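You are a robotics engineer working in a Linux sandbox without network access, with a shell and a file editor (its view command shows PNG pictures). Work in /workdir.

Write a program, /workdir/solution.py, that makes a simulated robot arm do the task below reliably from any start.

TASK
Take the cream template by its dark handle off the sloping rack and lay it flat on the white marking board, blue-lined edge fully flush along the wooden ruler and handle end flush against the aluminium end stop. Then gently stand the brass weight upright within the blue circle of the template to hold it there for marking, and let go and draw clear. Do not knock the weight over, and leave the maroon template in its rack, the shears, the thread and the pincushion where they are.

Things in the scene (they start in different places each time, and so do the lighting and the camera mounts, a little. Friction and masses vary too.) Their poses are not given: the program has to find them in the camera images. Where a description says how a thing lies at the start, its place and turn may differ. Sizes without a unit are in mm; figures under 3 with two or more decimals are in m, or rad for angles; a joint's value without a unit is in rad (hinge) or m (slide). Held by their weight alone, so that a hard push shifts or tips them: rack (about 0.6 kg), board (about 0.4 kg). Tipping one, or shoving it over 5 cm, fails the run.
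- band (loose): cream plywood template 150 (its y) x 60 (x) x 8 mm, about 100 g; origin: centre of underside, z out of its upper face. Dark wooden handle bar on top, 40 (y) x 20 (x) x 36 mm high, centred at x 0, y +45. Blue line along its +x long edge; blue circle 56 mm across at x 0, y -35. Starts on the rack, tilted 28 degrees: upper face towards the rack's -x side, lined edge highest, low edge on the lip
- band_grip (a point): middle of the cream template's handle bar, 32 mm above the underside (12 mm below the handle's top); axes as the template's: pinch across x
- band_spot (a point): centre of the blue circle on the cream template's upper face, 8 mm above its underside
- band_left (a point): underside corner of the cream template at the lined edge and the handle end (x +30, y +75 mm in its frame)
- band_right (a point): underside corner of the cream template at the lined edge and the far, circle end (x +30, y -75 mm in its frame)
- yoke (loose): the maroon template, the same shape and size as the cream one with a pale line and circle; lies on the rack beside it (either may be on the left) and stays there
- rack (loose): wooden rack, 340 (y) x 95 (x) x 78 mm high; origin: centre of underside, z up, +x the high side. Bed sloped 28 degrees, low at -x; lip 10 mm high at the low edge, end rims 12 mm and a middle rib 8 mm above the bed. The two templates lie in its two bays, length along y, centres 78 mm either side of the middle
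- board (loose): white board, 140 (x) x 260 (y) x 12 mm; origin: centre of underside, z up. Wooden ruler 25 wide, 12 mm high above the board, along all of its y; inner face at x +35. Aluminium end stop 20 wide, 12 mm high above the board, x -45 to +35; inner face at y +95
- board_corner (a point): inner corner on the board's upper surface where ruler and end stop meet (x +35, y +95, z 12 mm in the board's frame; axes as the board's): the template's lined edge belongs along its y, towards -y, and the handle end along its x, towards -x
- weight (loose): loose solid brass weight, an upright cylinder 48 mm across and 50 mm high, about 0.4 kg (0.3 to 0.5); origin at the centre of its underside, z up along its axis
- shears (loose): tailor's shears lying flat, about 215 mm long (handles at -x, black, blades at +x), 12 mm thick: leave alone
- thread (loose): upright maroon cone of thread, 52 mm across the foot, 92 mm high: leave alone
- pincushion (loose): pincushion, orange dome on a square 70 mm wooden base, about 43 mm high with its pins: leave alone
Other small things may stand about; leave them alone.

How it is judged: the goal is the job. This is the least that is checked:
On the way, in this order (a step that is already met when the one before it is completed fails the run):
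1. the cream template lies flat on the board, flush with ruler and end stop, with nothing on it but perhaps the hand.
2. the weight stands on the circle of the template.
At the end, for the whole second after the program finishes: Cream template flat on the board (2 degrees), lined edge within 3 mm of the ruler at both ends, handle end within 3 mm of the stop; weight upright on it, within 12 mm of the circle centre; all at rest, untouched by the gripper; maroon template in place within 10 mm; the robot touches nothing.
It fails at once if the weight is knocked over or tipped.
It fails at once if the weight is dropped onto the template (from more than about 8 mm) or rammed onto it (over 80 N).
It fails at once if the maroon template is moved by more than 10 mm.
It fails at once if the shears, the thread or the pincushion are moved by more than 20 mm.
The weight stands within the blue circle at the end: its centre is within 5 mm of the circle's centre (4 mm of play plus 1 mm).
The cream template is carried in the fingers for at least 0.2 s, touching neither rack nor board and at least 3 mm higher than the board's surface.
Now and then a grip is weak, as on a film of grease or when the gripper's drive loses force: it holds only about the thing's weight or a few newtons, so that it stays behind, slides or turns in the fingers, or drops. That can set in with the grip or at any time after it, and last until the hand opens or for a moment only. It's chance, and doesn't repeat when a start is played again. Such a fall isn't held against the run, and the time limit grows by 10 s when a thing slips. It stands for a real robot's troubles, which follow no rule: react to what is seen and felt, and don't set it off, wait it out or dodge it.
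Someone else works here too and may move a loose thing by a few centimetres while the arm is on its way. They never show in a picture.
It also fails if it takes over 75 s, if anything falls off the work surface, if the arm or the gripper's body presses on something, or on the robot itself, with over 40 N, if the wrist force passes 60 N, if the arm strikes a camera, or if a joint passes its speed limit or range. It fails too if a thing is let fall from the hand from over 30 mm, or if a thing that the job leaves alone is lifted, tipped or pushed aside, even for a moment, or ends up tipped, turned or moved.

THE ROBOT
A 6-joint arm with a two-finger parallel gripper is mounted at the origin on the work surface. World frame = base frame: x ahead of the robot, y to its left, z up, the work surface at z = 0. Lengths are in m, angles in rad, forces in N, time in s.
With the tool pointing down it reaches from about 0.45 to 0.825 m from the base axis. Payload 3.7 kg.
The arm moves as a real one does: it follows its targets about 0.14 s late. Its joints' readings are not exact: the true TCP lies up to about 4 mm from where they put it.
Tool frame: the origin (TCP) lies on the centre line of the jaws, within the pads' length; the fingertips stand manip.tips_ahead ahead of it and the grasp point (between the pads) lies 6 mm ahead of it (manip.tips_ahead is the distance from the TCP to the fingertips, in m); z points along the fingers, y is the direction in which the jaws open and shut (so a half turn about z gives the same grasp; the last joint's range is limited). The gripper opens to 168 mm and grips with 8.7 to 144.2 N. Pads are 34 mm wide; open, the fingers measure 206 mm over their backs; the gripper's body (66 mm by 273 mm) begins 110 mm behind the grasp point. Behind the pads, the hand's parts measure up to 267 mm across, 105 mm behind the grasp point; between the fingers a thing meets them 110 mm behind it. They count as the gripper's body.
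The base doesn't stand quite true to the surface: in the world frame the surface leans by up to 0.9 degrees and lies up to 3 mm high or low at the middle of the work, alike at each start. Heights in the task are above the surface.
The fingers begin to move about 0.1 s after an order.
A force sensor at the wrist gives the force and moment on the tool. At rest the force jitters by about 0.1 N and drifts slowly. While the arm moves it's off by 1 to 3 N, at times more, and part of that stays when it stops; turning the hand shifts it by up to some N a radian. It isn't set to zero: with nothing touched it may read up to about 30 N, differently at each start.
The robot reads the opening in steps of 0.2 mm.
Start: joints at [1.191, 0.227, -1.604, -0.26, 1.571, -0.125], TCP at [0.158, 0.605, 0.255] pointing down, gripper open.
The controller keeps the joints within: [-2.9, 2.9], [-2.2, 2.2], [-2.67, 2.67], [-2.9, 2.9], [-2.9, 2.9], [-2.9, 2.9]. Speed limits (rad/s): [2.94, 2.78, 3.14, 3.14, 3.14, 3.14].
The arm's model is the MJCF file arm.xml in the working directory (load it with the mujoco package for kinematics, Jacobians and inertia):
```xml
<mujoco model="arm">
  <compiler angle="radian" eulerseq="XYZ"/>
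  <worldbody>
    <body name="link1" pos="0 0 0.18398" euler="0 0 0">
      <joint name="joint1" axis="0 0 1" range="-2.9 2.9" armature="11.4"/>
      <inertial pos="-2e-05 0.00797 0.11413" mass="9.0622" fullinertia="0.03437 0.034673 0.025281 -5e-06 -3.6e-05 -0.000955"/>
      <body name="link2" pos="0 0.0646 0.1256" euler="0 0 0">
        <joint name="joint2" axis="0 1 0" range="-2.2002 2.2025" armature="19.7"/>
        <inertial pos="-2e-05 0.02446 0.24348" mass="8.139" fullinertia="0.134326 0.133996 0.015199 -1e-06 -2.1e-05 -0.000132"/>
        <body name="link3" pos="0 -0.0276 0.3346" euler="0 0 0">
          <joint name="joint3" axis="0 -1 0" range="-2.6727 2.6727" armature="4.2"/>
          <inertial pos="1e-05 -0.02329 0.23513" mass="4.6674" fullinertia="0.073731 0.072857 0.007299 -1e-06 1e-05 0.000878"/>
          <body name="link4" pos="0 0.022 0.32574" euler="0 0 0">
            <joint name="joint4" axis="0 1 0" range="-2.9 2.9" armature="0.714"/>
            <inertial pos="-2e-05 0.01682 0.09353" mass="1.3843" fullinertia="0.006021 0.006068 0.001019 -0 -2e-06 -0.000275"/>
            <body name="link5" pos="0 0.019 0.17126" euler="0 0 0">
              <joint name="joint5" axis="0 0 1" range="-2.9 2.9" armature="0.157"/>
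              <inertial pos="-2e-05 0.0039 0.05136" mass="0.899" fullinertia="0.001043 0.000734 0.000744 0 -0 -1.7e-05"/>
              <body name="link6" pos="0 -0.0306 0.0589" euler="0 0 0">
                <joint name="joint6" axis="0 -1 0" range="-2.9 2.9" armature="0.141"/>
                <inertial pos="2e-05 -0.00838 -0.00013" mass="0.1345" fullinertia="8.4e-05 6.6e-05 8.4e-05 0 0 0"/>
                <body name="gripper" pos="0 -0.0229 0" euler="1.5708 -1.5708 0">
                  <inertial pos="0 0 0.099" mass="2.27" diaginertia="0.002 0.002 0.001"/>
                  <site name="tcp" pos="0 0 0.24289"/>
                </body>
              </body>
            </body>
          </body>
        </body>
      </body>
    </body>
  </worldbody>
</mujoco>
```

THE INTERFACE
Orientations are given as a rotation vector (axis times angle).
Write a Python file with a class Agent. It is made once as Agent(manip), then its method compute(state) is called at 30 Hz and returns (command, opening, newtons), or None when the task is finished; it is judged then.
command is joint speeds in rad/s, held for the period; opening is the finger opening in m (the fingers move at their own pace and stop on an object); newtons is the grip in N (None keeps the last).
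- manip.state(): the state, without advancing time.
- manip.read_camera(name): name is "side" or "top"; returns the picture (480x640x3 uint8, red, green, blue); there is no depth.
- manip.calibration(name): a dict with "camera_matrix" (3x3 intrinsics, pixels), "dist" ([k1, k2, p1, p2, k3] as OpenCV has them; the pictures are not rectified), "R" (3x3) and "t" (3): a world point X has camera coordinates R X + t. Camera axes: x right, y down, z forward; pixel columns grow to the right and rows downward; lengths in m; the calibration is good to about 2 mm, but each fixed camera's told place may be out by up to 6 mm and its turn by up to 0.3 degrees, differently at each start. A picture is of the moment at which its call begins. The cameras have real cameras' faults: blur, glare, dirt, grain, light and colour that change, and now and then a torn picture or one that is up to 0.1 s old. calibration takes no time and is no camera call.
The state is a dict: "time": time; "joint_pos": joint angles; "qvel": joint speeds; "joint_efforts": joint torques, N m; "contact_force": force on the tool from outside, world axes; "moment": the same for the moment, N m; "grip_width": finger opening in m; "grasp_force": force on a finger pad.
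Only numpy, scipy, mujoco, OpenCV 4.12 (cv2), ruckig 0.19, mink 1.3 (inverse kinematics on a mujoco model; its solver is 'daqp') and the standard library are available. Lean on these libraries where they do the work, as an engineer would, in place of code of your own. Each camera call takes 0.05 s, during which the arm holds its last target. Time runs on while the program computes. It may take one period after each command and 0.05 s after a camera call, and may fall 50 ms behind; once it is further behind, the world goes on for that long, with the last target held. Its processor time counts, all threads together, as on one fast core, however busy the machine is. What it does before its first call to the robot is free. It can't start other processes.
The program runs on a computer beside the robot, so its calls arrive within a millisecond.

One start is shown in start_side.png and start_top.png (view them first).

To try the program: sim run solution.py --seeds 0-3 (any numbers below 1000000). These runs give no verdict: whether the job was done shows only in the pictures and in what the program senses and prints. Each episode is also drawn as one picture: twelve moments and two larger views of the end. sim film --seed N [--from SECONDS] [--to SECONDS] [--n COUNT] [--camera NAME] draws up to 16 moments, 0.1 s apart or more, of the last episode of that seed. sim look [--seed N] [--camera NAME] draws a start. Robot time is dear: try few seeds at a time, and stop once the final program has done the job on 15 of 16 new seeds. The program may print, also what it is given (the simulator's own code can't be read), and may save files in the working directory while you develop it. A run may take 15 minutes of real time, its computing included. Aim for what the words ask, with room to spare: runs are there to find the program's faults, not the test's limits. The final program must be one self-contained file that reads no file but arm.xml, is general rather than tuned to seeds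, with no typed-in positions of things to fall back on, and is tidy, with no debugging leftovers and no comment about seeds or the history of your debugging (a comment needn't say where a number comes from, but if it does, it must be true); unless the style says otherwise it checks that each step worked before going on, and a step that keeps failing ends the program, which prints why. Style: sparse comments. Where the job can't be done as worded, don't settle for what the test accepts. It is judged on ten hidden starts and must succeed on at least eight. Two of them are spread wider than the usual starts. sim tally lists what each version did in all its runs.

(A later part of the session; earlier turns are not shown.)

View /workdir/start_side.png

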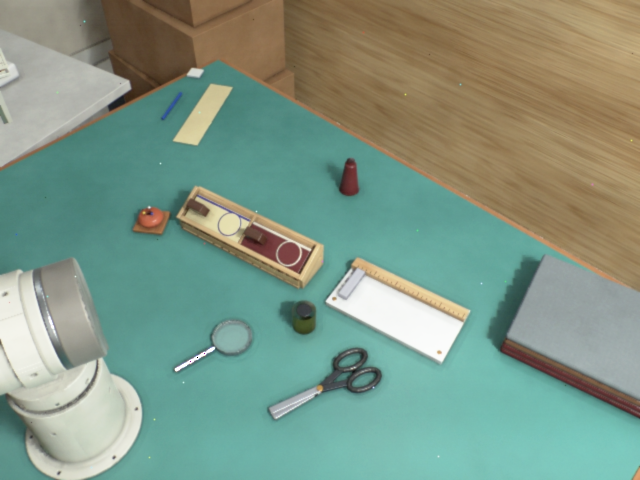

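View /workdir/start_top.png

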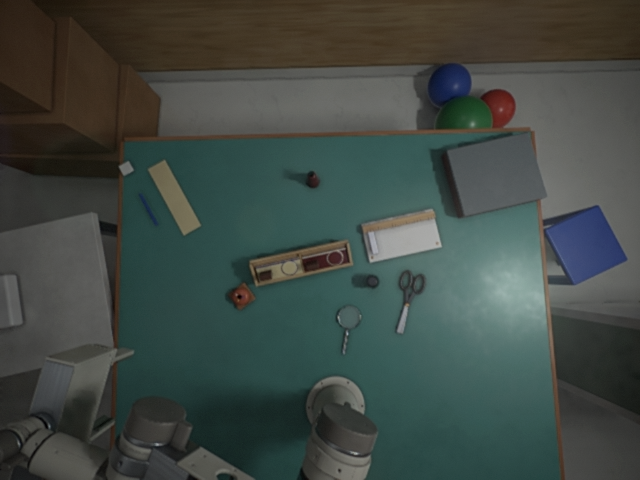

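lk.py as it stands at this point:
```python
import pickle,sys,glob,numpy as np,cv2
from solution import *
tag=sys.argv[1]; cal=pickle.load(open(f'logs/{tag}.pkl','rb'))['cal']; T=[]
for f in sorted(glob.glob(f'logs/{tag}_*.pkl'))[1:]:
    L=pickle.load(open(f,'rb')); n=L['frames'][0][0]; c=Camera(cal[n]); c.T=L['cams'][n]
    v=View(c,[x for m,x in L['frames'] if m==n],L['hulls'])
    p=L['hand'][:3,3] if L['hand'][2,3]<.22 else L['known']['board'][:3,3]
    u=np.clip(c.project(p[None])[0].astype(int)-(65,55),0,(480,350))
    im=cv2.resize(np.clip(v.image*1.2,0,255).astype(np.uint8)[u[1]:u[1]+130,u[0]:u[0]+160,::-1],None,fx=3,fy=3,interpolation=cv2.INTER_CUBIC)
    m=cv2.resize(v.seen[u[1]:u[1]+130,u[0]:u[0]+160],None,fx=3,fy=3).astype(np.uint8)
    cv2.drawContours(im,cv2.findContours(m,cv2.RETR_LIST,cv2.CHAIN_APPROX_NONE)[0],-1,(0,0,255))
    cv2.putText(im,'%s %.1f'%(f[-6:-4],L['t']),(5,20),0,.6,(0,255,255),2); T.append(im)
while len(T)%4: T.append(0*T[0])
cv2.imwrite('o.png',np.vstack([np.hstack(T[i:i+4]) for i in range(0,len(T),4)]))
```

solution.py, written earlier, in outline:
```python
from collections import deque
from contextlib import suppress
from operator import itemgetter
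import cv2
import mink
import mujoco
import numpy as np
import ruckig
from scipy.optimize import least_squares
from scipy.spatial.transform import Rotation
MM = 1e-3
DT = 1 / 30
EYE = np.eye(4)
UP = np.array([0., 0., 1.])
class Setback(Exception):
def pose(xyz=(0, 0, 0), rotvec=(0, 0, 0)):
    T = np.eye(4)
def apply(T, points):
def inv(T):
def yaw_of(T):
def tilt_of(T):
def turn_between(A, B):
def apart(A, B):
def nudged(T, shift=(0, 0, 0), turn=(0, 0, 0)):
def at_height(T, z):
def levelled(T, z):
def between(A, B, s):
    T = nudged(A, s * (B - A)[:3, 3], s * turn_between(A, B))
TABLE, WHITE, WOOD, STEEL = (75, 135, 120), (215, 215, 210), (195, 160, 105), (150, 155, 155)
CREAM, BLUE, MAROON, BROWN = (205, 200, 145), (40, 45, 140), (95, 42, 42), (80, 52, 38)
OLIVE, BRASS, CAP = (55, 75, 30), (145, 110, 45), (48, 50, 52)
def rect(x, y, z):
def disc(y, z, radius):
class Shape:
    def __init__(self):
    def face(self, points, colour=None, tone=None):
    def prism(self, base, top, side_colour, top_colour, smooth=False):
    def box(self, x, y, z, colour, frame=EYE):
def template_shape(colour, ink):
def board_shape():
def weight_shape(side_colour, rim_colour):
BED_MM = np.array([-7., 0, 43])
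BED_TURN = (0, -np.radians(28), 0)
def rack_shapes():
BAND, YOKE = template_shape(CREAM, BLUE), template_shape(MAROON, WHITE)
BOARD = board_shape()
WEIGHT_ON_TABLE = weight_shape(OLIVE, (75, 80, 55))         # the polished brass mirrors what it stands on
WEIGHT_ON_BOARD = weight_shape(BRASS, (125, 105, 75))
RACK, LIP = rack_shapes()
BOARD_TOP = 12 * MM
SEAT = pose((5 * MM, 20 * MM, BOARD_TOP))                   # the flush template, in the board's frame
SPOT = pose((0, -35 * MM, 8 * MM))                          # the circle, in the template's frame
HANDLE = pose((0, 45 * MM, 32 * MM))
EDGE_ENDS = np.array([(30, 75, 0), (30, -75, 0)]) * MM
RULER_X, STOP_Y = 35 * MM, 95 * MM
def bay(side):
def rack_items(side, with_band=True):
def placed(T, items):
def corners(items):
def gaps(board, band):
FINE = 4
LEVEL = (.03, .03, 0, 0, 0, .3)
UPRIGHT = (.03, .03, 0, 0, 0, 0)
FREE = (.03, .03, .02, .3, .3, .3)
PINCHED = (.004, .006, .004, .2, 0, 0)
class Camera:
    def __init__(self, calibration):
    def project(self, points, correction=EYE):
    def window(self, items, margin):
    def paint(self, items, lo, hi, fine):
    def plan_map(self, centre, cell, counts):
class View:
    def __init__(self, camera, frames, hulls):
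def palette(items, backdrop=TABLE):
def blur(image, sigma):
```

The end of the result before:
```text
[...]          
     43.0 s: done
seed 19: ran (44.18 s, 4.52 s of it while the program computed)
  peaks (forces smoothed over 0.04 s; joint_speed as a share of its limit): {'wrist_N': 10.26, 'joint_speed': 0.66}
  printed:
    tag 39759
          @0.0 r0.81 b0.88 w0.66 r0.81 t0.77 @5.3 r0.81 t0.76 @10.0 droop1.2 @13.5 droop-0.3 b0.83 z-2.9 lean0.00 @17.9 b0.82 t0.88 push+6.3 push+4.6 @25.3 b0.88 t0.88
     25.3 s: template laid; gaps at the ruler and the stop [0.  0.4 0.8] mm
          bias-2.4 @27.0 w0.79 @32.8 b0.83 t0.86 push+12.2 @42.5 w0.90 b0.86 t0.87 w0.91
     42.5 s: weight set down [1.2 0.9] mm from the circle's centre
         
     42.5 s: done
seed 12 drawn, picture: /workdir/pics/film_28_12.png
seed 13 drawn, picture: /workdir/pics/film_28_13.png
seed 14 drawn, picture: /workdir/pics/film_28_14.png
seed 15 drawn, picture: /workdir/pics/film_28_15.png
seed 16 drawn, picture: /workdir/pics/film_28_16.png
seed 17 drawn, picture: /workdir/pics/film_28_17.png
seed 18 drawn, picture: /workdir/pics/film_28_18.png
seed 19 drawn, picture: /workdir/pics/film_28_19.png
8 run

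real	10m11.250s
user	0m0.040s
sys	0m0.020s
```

```bash
cd /workdir; python lk.py 13117; python -c "
import cv2; cv2.imwrite('o1.png',cv2.imread('o.png')[:1170])"; python lk.py 38456; python -c "
import cv2; cv2.imwrite('o2.png',cv2.imread('o.png')[:390])"; python plot.py 13117 6 18 p1.png;  python plot.py 38456 5 14 p2.png
```

View /workdir/o1.png

View /workdir/o2.png

View /workdir/p1.png

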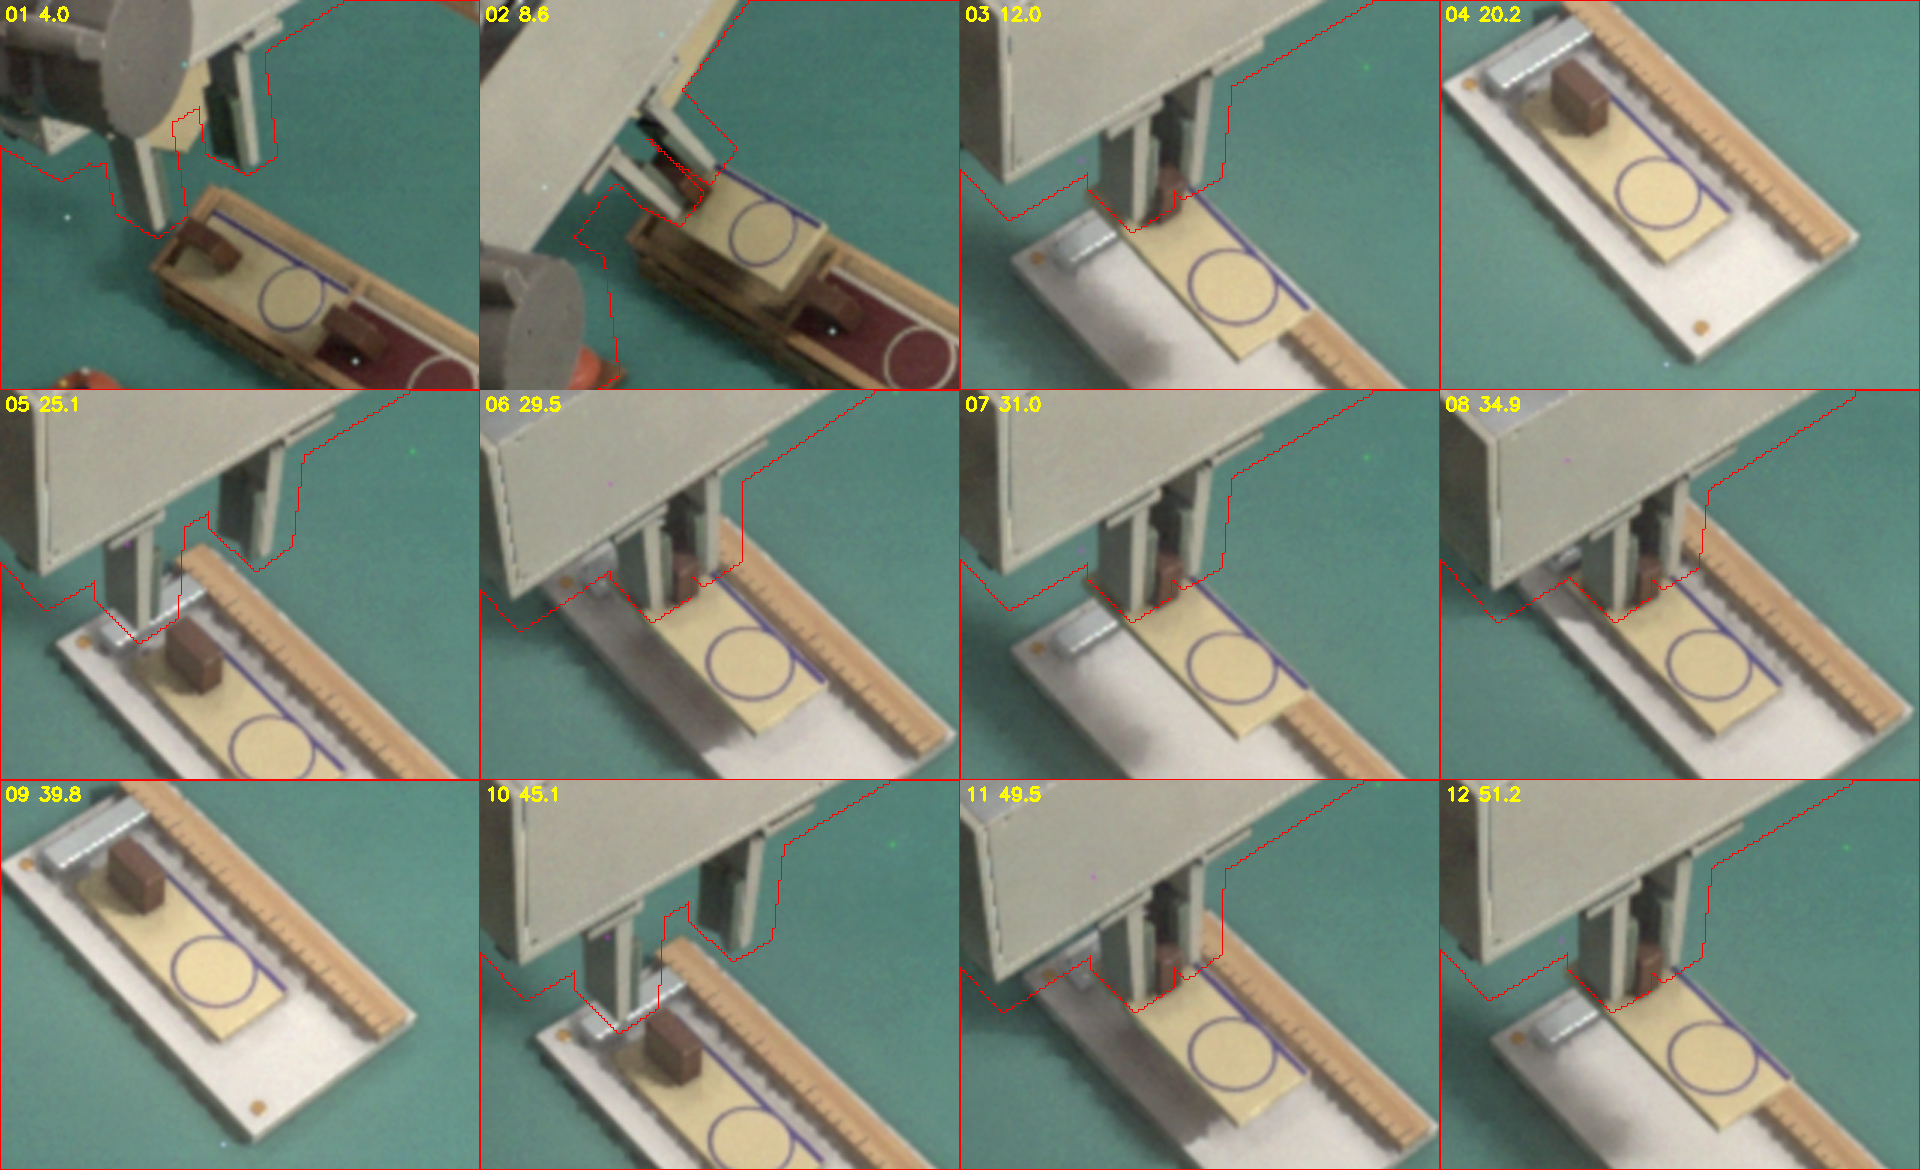

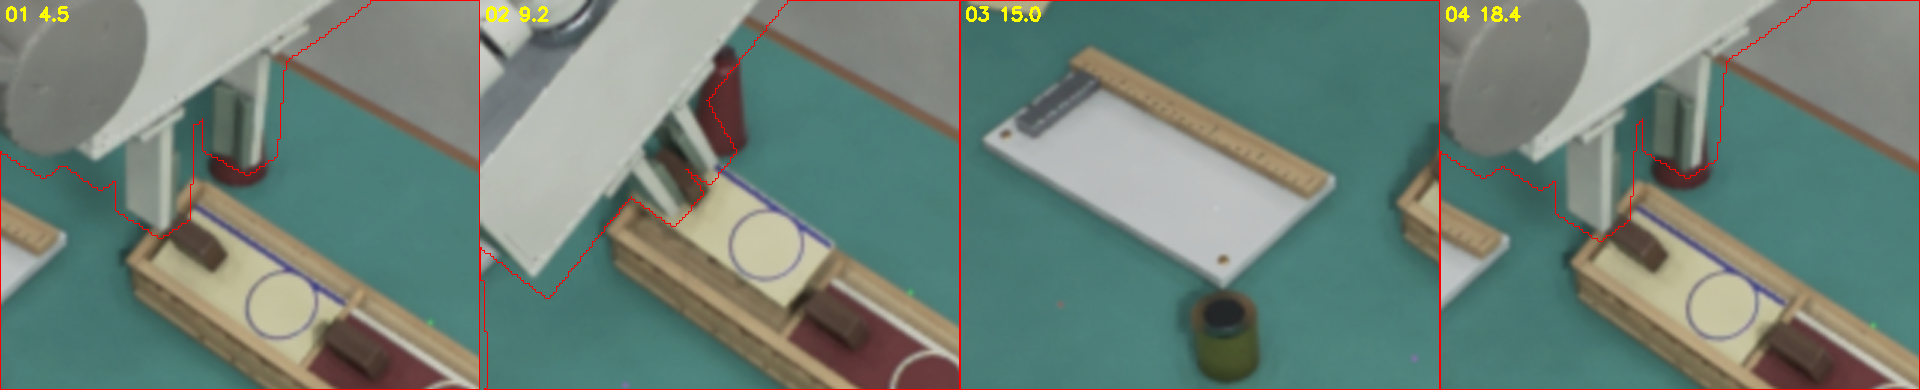

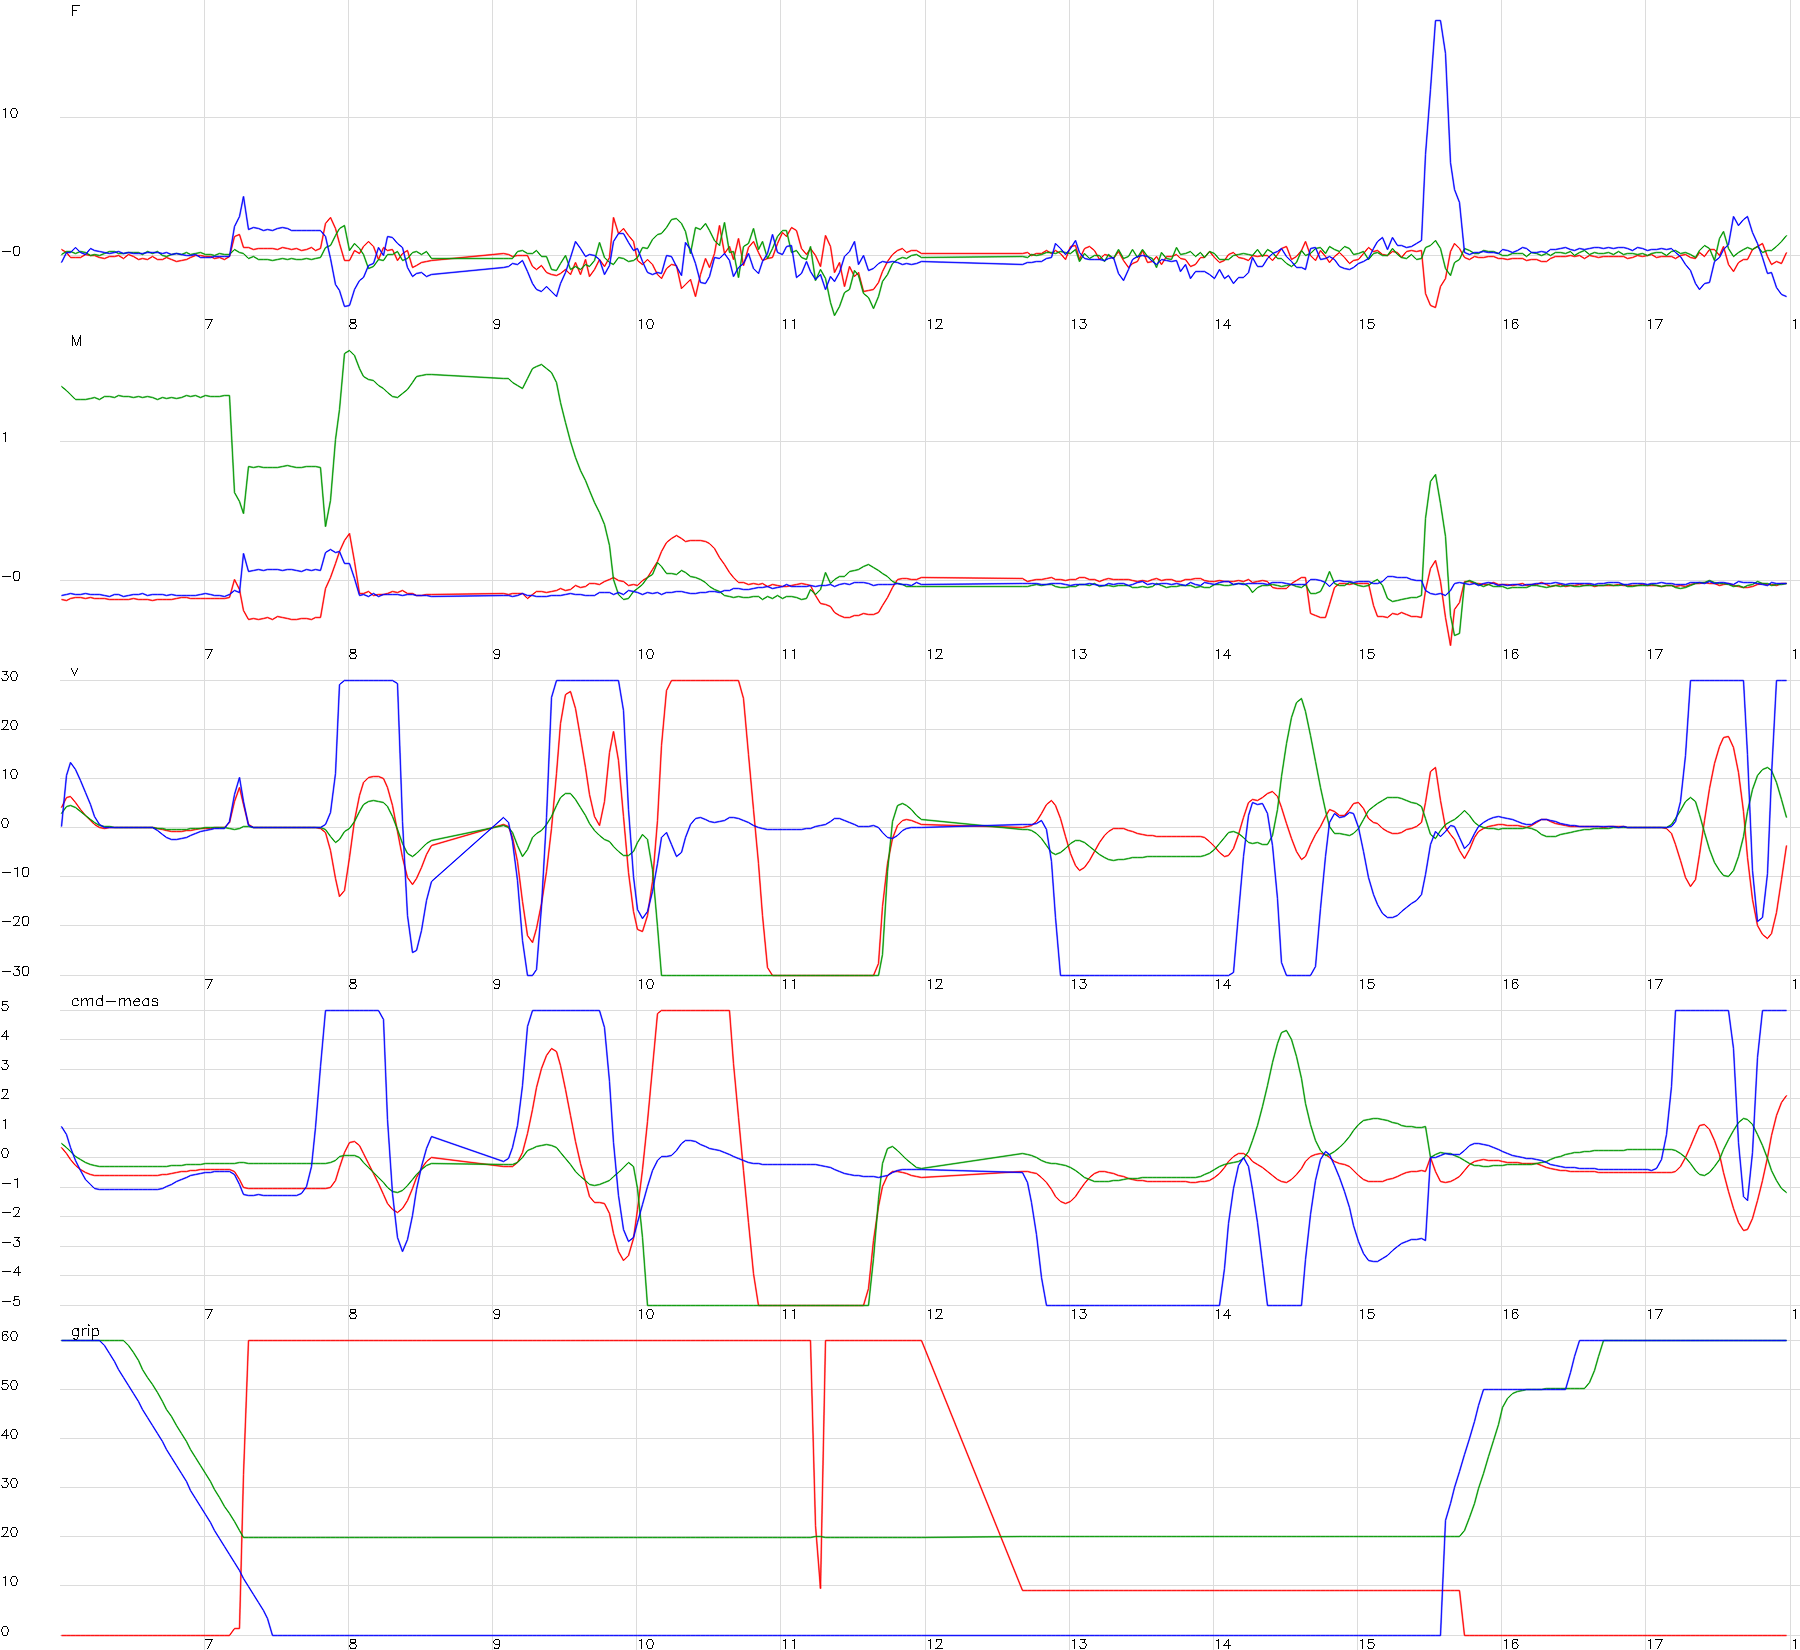

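```bash
cd /workdir; cat > rp.py <<'E'
import os; os.environ['OPENBLAS_NUM_THREADS']='1'
import pickle,glob,time
import solution as S
from solution import *
np.set_printoptions(precision=2,suppress=True,linewidth=200)
def load(tag,k):
    cal=pickle.load(open(f'logs/{tag}.pkl','rb'))['cal']; L=pickle.load(open(f'logs/{tag}_{k:02d}.pkl','rb')); V=[]
    for n in dict(L['frames']):
        c=Camera(cal[n]); c.T=L['cams'][n]; V.append(View(c,[x for m,x in L['frames'] if m==n],L['hulls']))
    s=Scene.__new__(Scene); s.__dict__.update(L['known']); return s,V,L
E
cat > t4.py <<'E'
from rp import *
f0=Scene.found
def found(s,n,c): print(n[0],np.array([x[0] for x in c]),end=' '); return f0(s,n,c)
Scene.found=found; Scene.LIKE=0
import multiprocessing as mp,io,contextlib
def job(a):
  sh,sg,soft=a
  with contextlib.redirect_stdout(io.StringIO()) as o:
    def likeness(self,T):
        detail=detail_filter(self.seen,sg,sh)
        a,b=detail(logged(self.image)),detail(self.draw(T,palette(self.scene(T))))
        return (a*b).sum()/np.sqrt((a*a).sum()*(b*b).sum()+1e-9)
    Matcher.likeness=likeness; print(a)
    s,V,L=load('13117',8); s.band=at_height(L['hand']@inv(DOWN)@inv(HANDLE),.012); 
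    if s.band[0,0]<0: s.band=at_height(L['hand']@pose(rotvec=UP*np.pi)@inv(DOWN)@inv(HANDLE),.012)
    s.track_band(V); print(gaps(s.board,s.band)*1e3)
    print(' wrong board',[round(float(fit(V,[(BOARD,EYE)],nudged(s.board,d))[0]),2) for d in((.025,0,0),(0,.03,0),(-.02,.02,0))])
    s,V,L=load('13117',4); s.track_board(V); s.find_band(V); print(np.degrees(tilt_of(s.band)),s.band[:3,3]*1e3,s.fit_band(V,levelled(s.band,.012))[0])
    for tag,k in(('70254',1),('59344',1),('90294',1)):
        s,_,_=load(tag,k); _,V,L=load(tag,0); _,V2,L2=load(tag,1)
        for v,n in zip(V,('side','top')): v.camera.T=L2['cams'][n]
        s.find_weight(V); s.find_band(V); print()
  return o.getvalue()
for r in mp.Pool(4).map(job,[(.65,4,0),(.8,4,0),(.9,4,0),(.85,6,0)]): print(r)
E
python t4.py
cat > t5.py <<'E'
from rp import *
for f in sorted(glob.glob('logs/?????.pkl')):
    st=pickle.load(open(f,'rb'))['st']; w=np.array([s[0]['grip_width'] for s in st]); M=np.array([s[0]['moment'] for s in st]); g=np.array([s[0]['grasp_force'] for s in st])
    i=np.argmax(w<.0205); j=np.argmax(w<.045); d=(M[j:i+6,1]-M[j-4:j,1].mean()); k=np.argmax(abs(d)>.08)
    print(f,'contact at',round(w[j+k]*1e3,1),d[k:].round(2)[::2], 'dips',[round(st[i][0]['time'],1) for i in range(3,len(st)) if g[i-3]>35 and g[i]<.7*g[i-3] and st[i][2]==0])
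E
python t5.py
```

```text
(0.65, 4, 0)
b [0.48] t [0.67] [19.14 19.15 15.15]
 wrong board [-0.03, 0.39, -0.08]
b [0.65] t [0.52 0.71 0.53 0.39 0.3 ] 4.200723963424086 [ 472.78 -217.21   11.49] 0.7016515
w [0.72 0.48] t [0.6  0.24 0.6  0.81 0.84] 
w [0.7  0.44] t [0.55 0.27 0.55 0.36 0.76] 
w [0.77 0.45] t [0.54 0.45 0.55 0.21 0.86] 

(0.8, 4, 0)
b [0.57] t [0.75] [19.14 19.15 15.15]
 wrong board [-0.02, 0.45, -0.14]
b [0.74] t [0.58 0.78 0.58 0.44 0.29] 4.200723963424086 [ 472.78 -217.21   11.49] 0.7696829
w [0.72 0.47] t [0.67 0.24 0.67 0.86 0.88] 
w [0.7  0.48] t [0.61 0.25 0.61 0.41 0.81] 
w [0.76 0.47] t [0.64 0.52 0.65 0.19 0.88] 

(0.9, 4, 0)
b [0.65] t [0.83] [19.14 19.15 15.15]
 wrong board [-0.02, 0.51, -0.22]
b [0.82] t [0.62 0.85 0.62 0.47 0.28] 4.200723963424086 [ 472.78 -217.21   11.49] 0.8394339
w [0.73 0.47] t [0.71 0.24 0.71 0.9  0.91] 
w [0.7 0.5] t [0.65 0.24 0.65 0.43 0.86] 
w [0.77 0.47] t [0.69 0.56 0.7  0.18 0.9 ] 

(0.85, 6, 0)
b [0.74] t [0.8] [19.14 19.15 15.15]
 wrong board [-0.06, 0.6, -0.28]
b [0.85] t [0.7  0.83 0.7  0.41 0.37] 4.200723963424086 [ 472.78 -217.21   11.49] 0.82730085
w [0.81 0.57] t [0.77 0.3  0.77 0.89 0.9 ] 
w [0.78 0.57] t [0.73 0.2  0.73 0.38 0.85] 
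w [0.84 0.57] t [0.74 0.64 0.74 0.24 0.9 ] 

logs/01895.pkl contact at 26.2 [0.15 0.28 0.01 0.06 0.06] dips []
logs/08875.pkl contact at 23.0 [-0.7  -0.96 -0.52 -0.54] dips []
logs/13117.pkl contact at 23.0 [-0.68 -0.83 -0.49 -0.5 ] dips [11.2, 11.3, 12.7, 12.7, 12.7]
logs/13534.pkl contact at 19.8 [0.1  0.09 0.06] dips []
logs/23901.pkl contact at 22.8 [ 0.36 -0.09  0.13  0.14] dips []
logs/33309.pkl contact at 23.0 [-0.96 -1.21 -1.11 -1.11] dips []
logs/35739.pkl contact at 22.8 [-0.94 -0.31 -0.24 -0.25] dips []
logs/38456.pkl contact at 19.8 [-0.6   0.11  0.09] dips [9.1, 9.1, 9.1]
logs/39759.pkl contact at 27.9 [0.32 0.36 0.37 0.19 0.11 0.11] dips []
logs/59344.pkl contact at 36.1 [ 0.31  0.42  0.44  0.42  0.42 -0.31  0.07  0.08] dips []
logs/70254.pkl contact at 27.9 [0.21 0.22 0.24 0.28 0.22 0.23] dips []
logs/90294.pkl contact at 19.8 [-0.64 -0.08 -0.08] dips []
```

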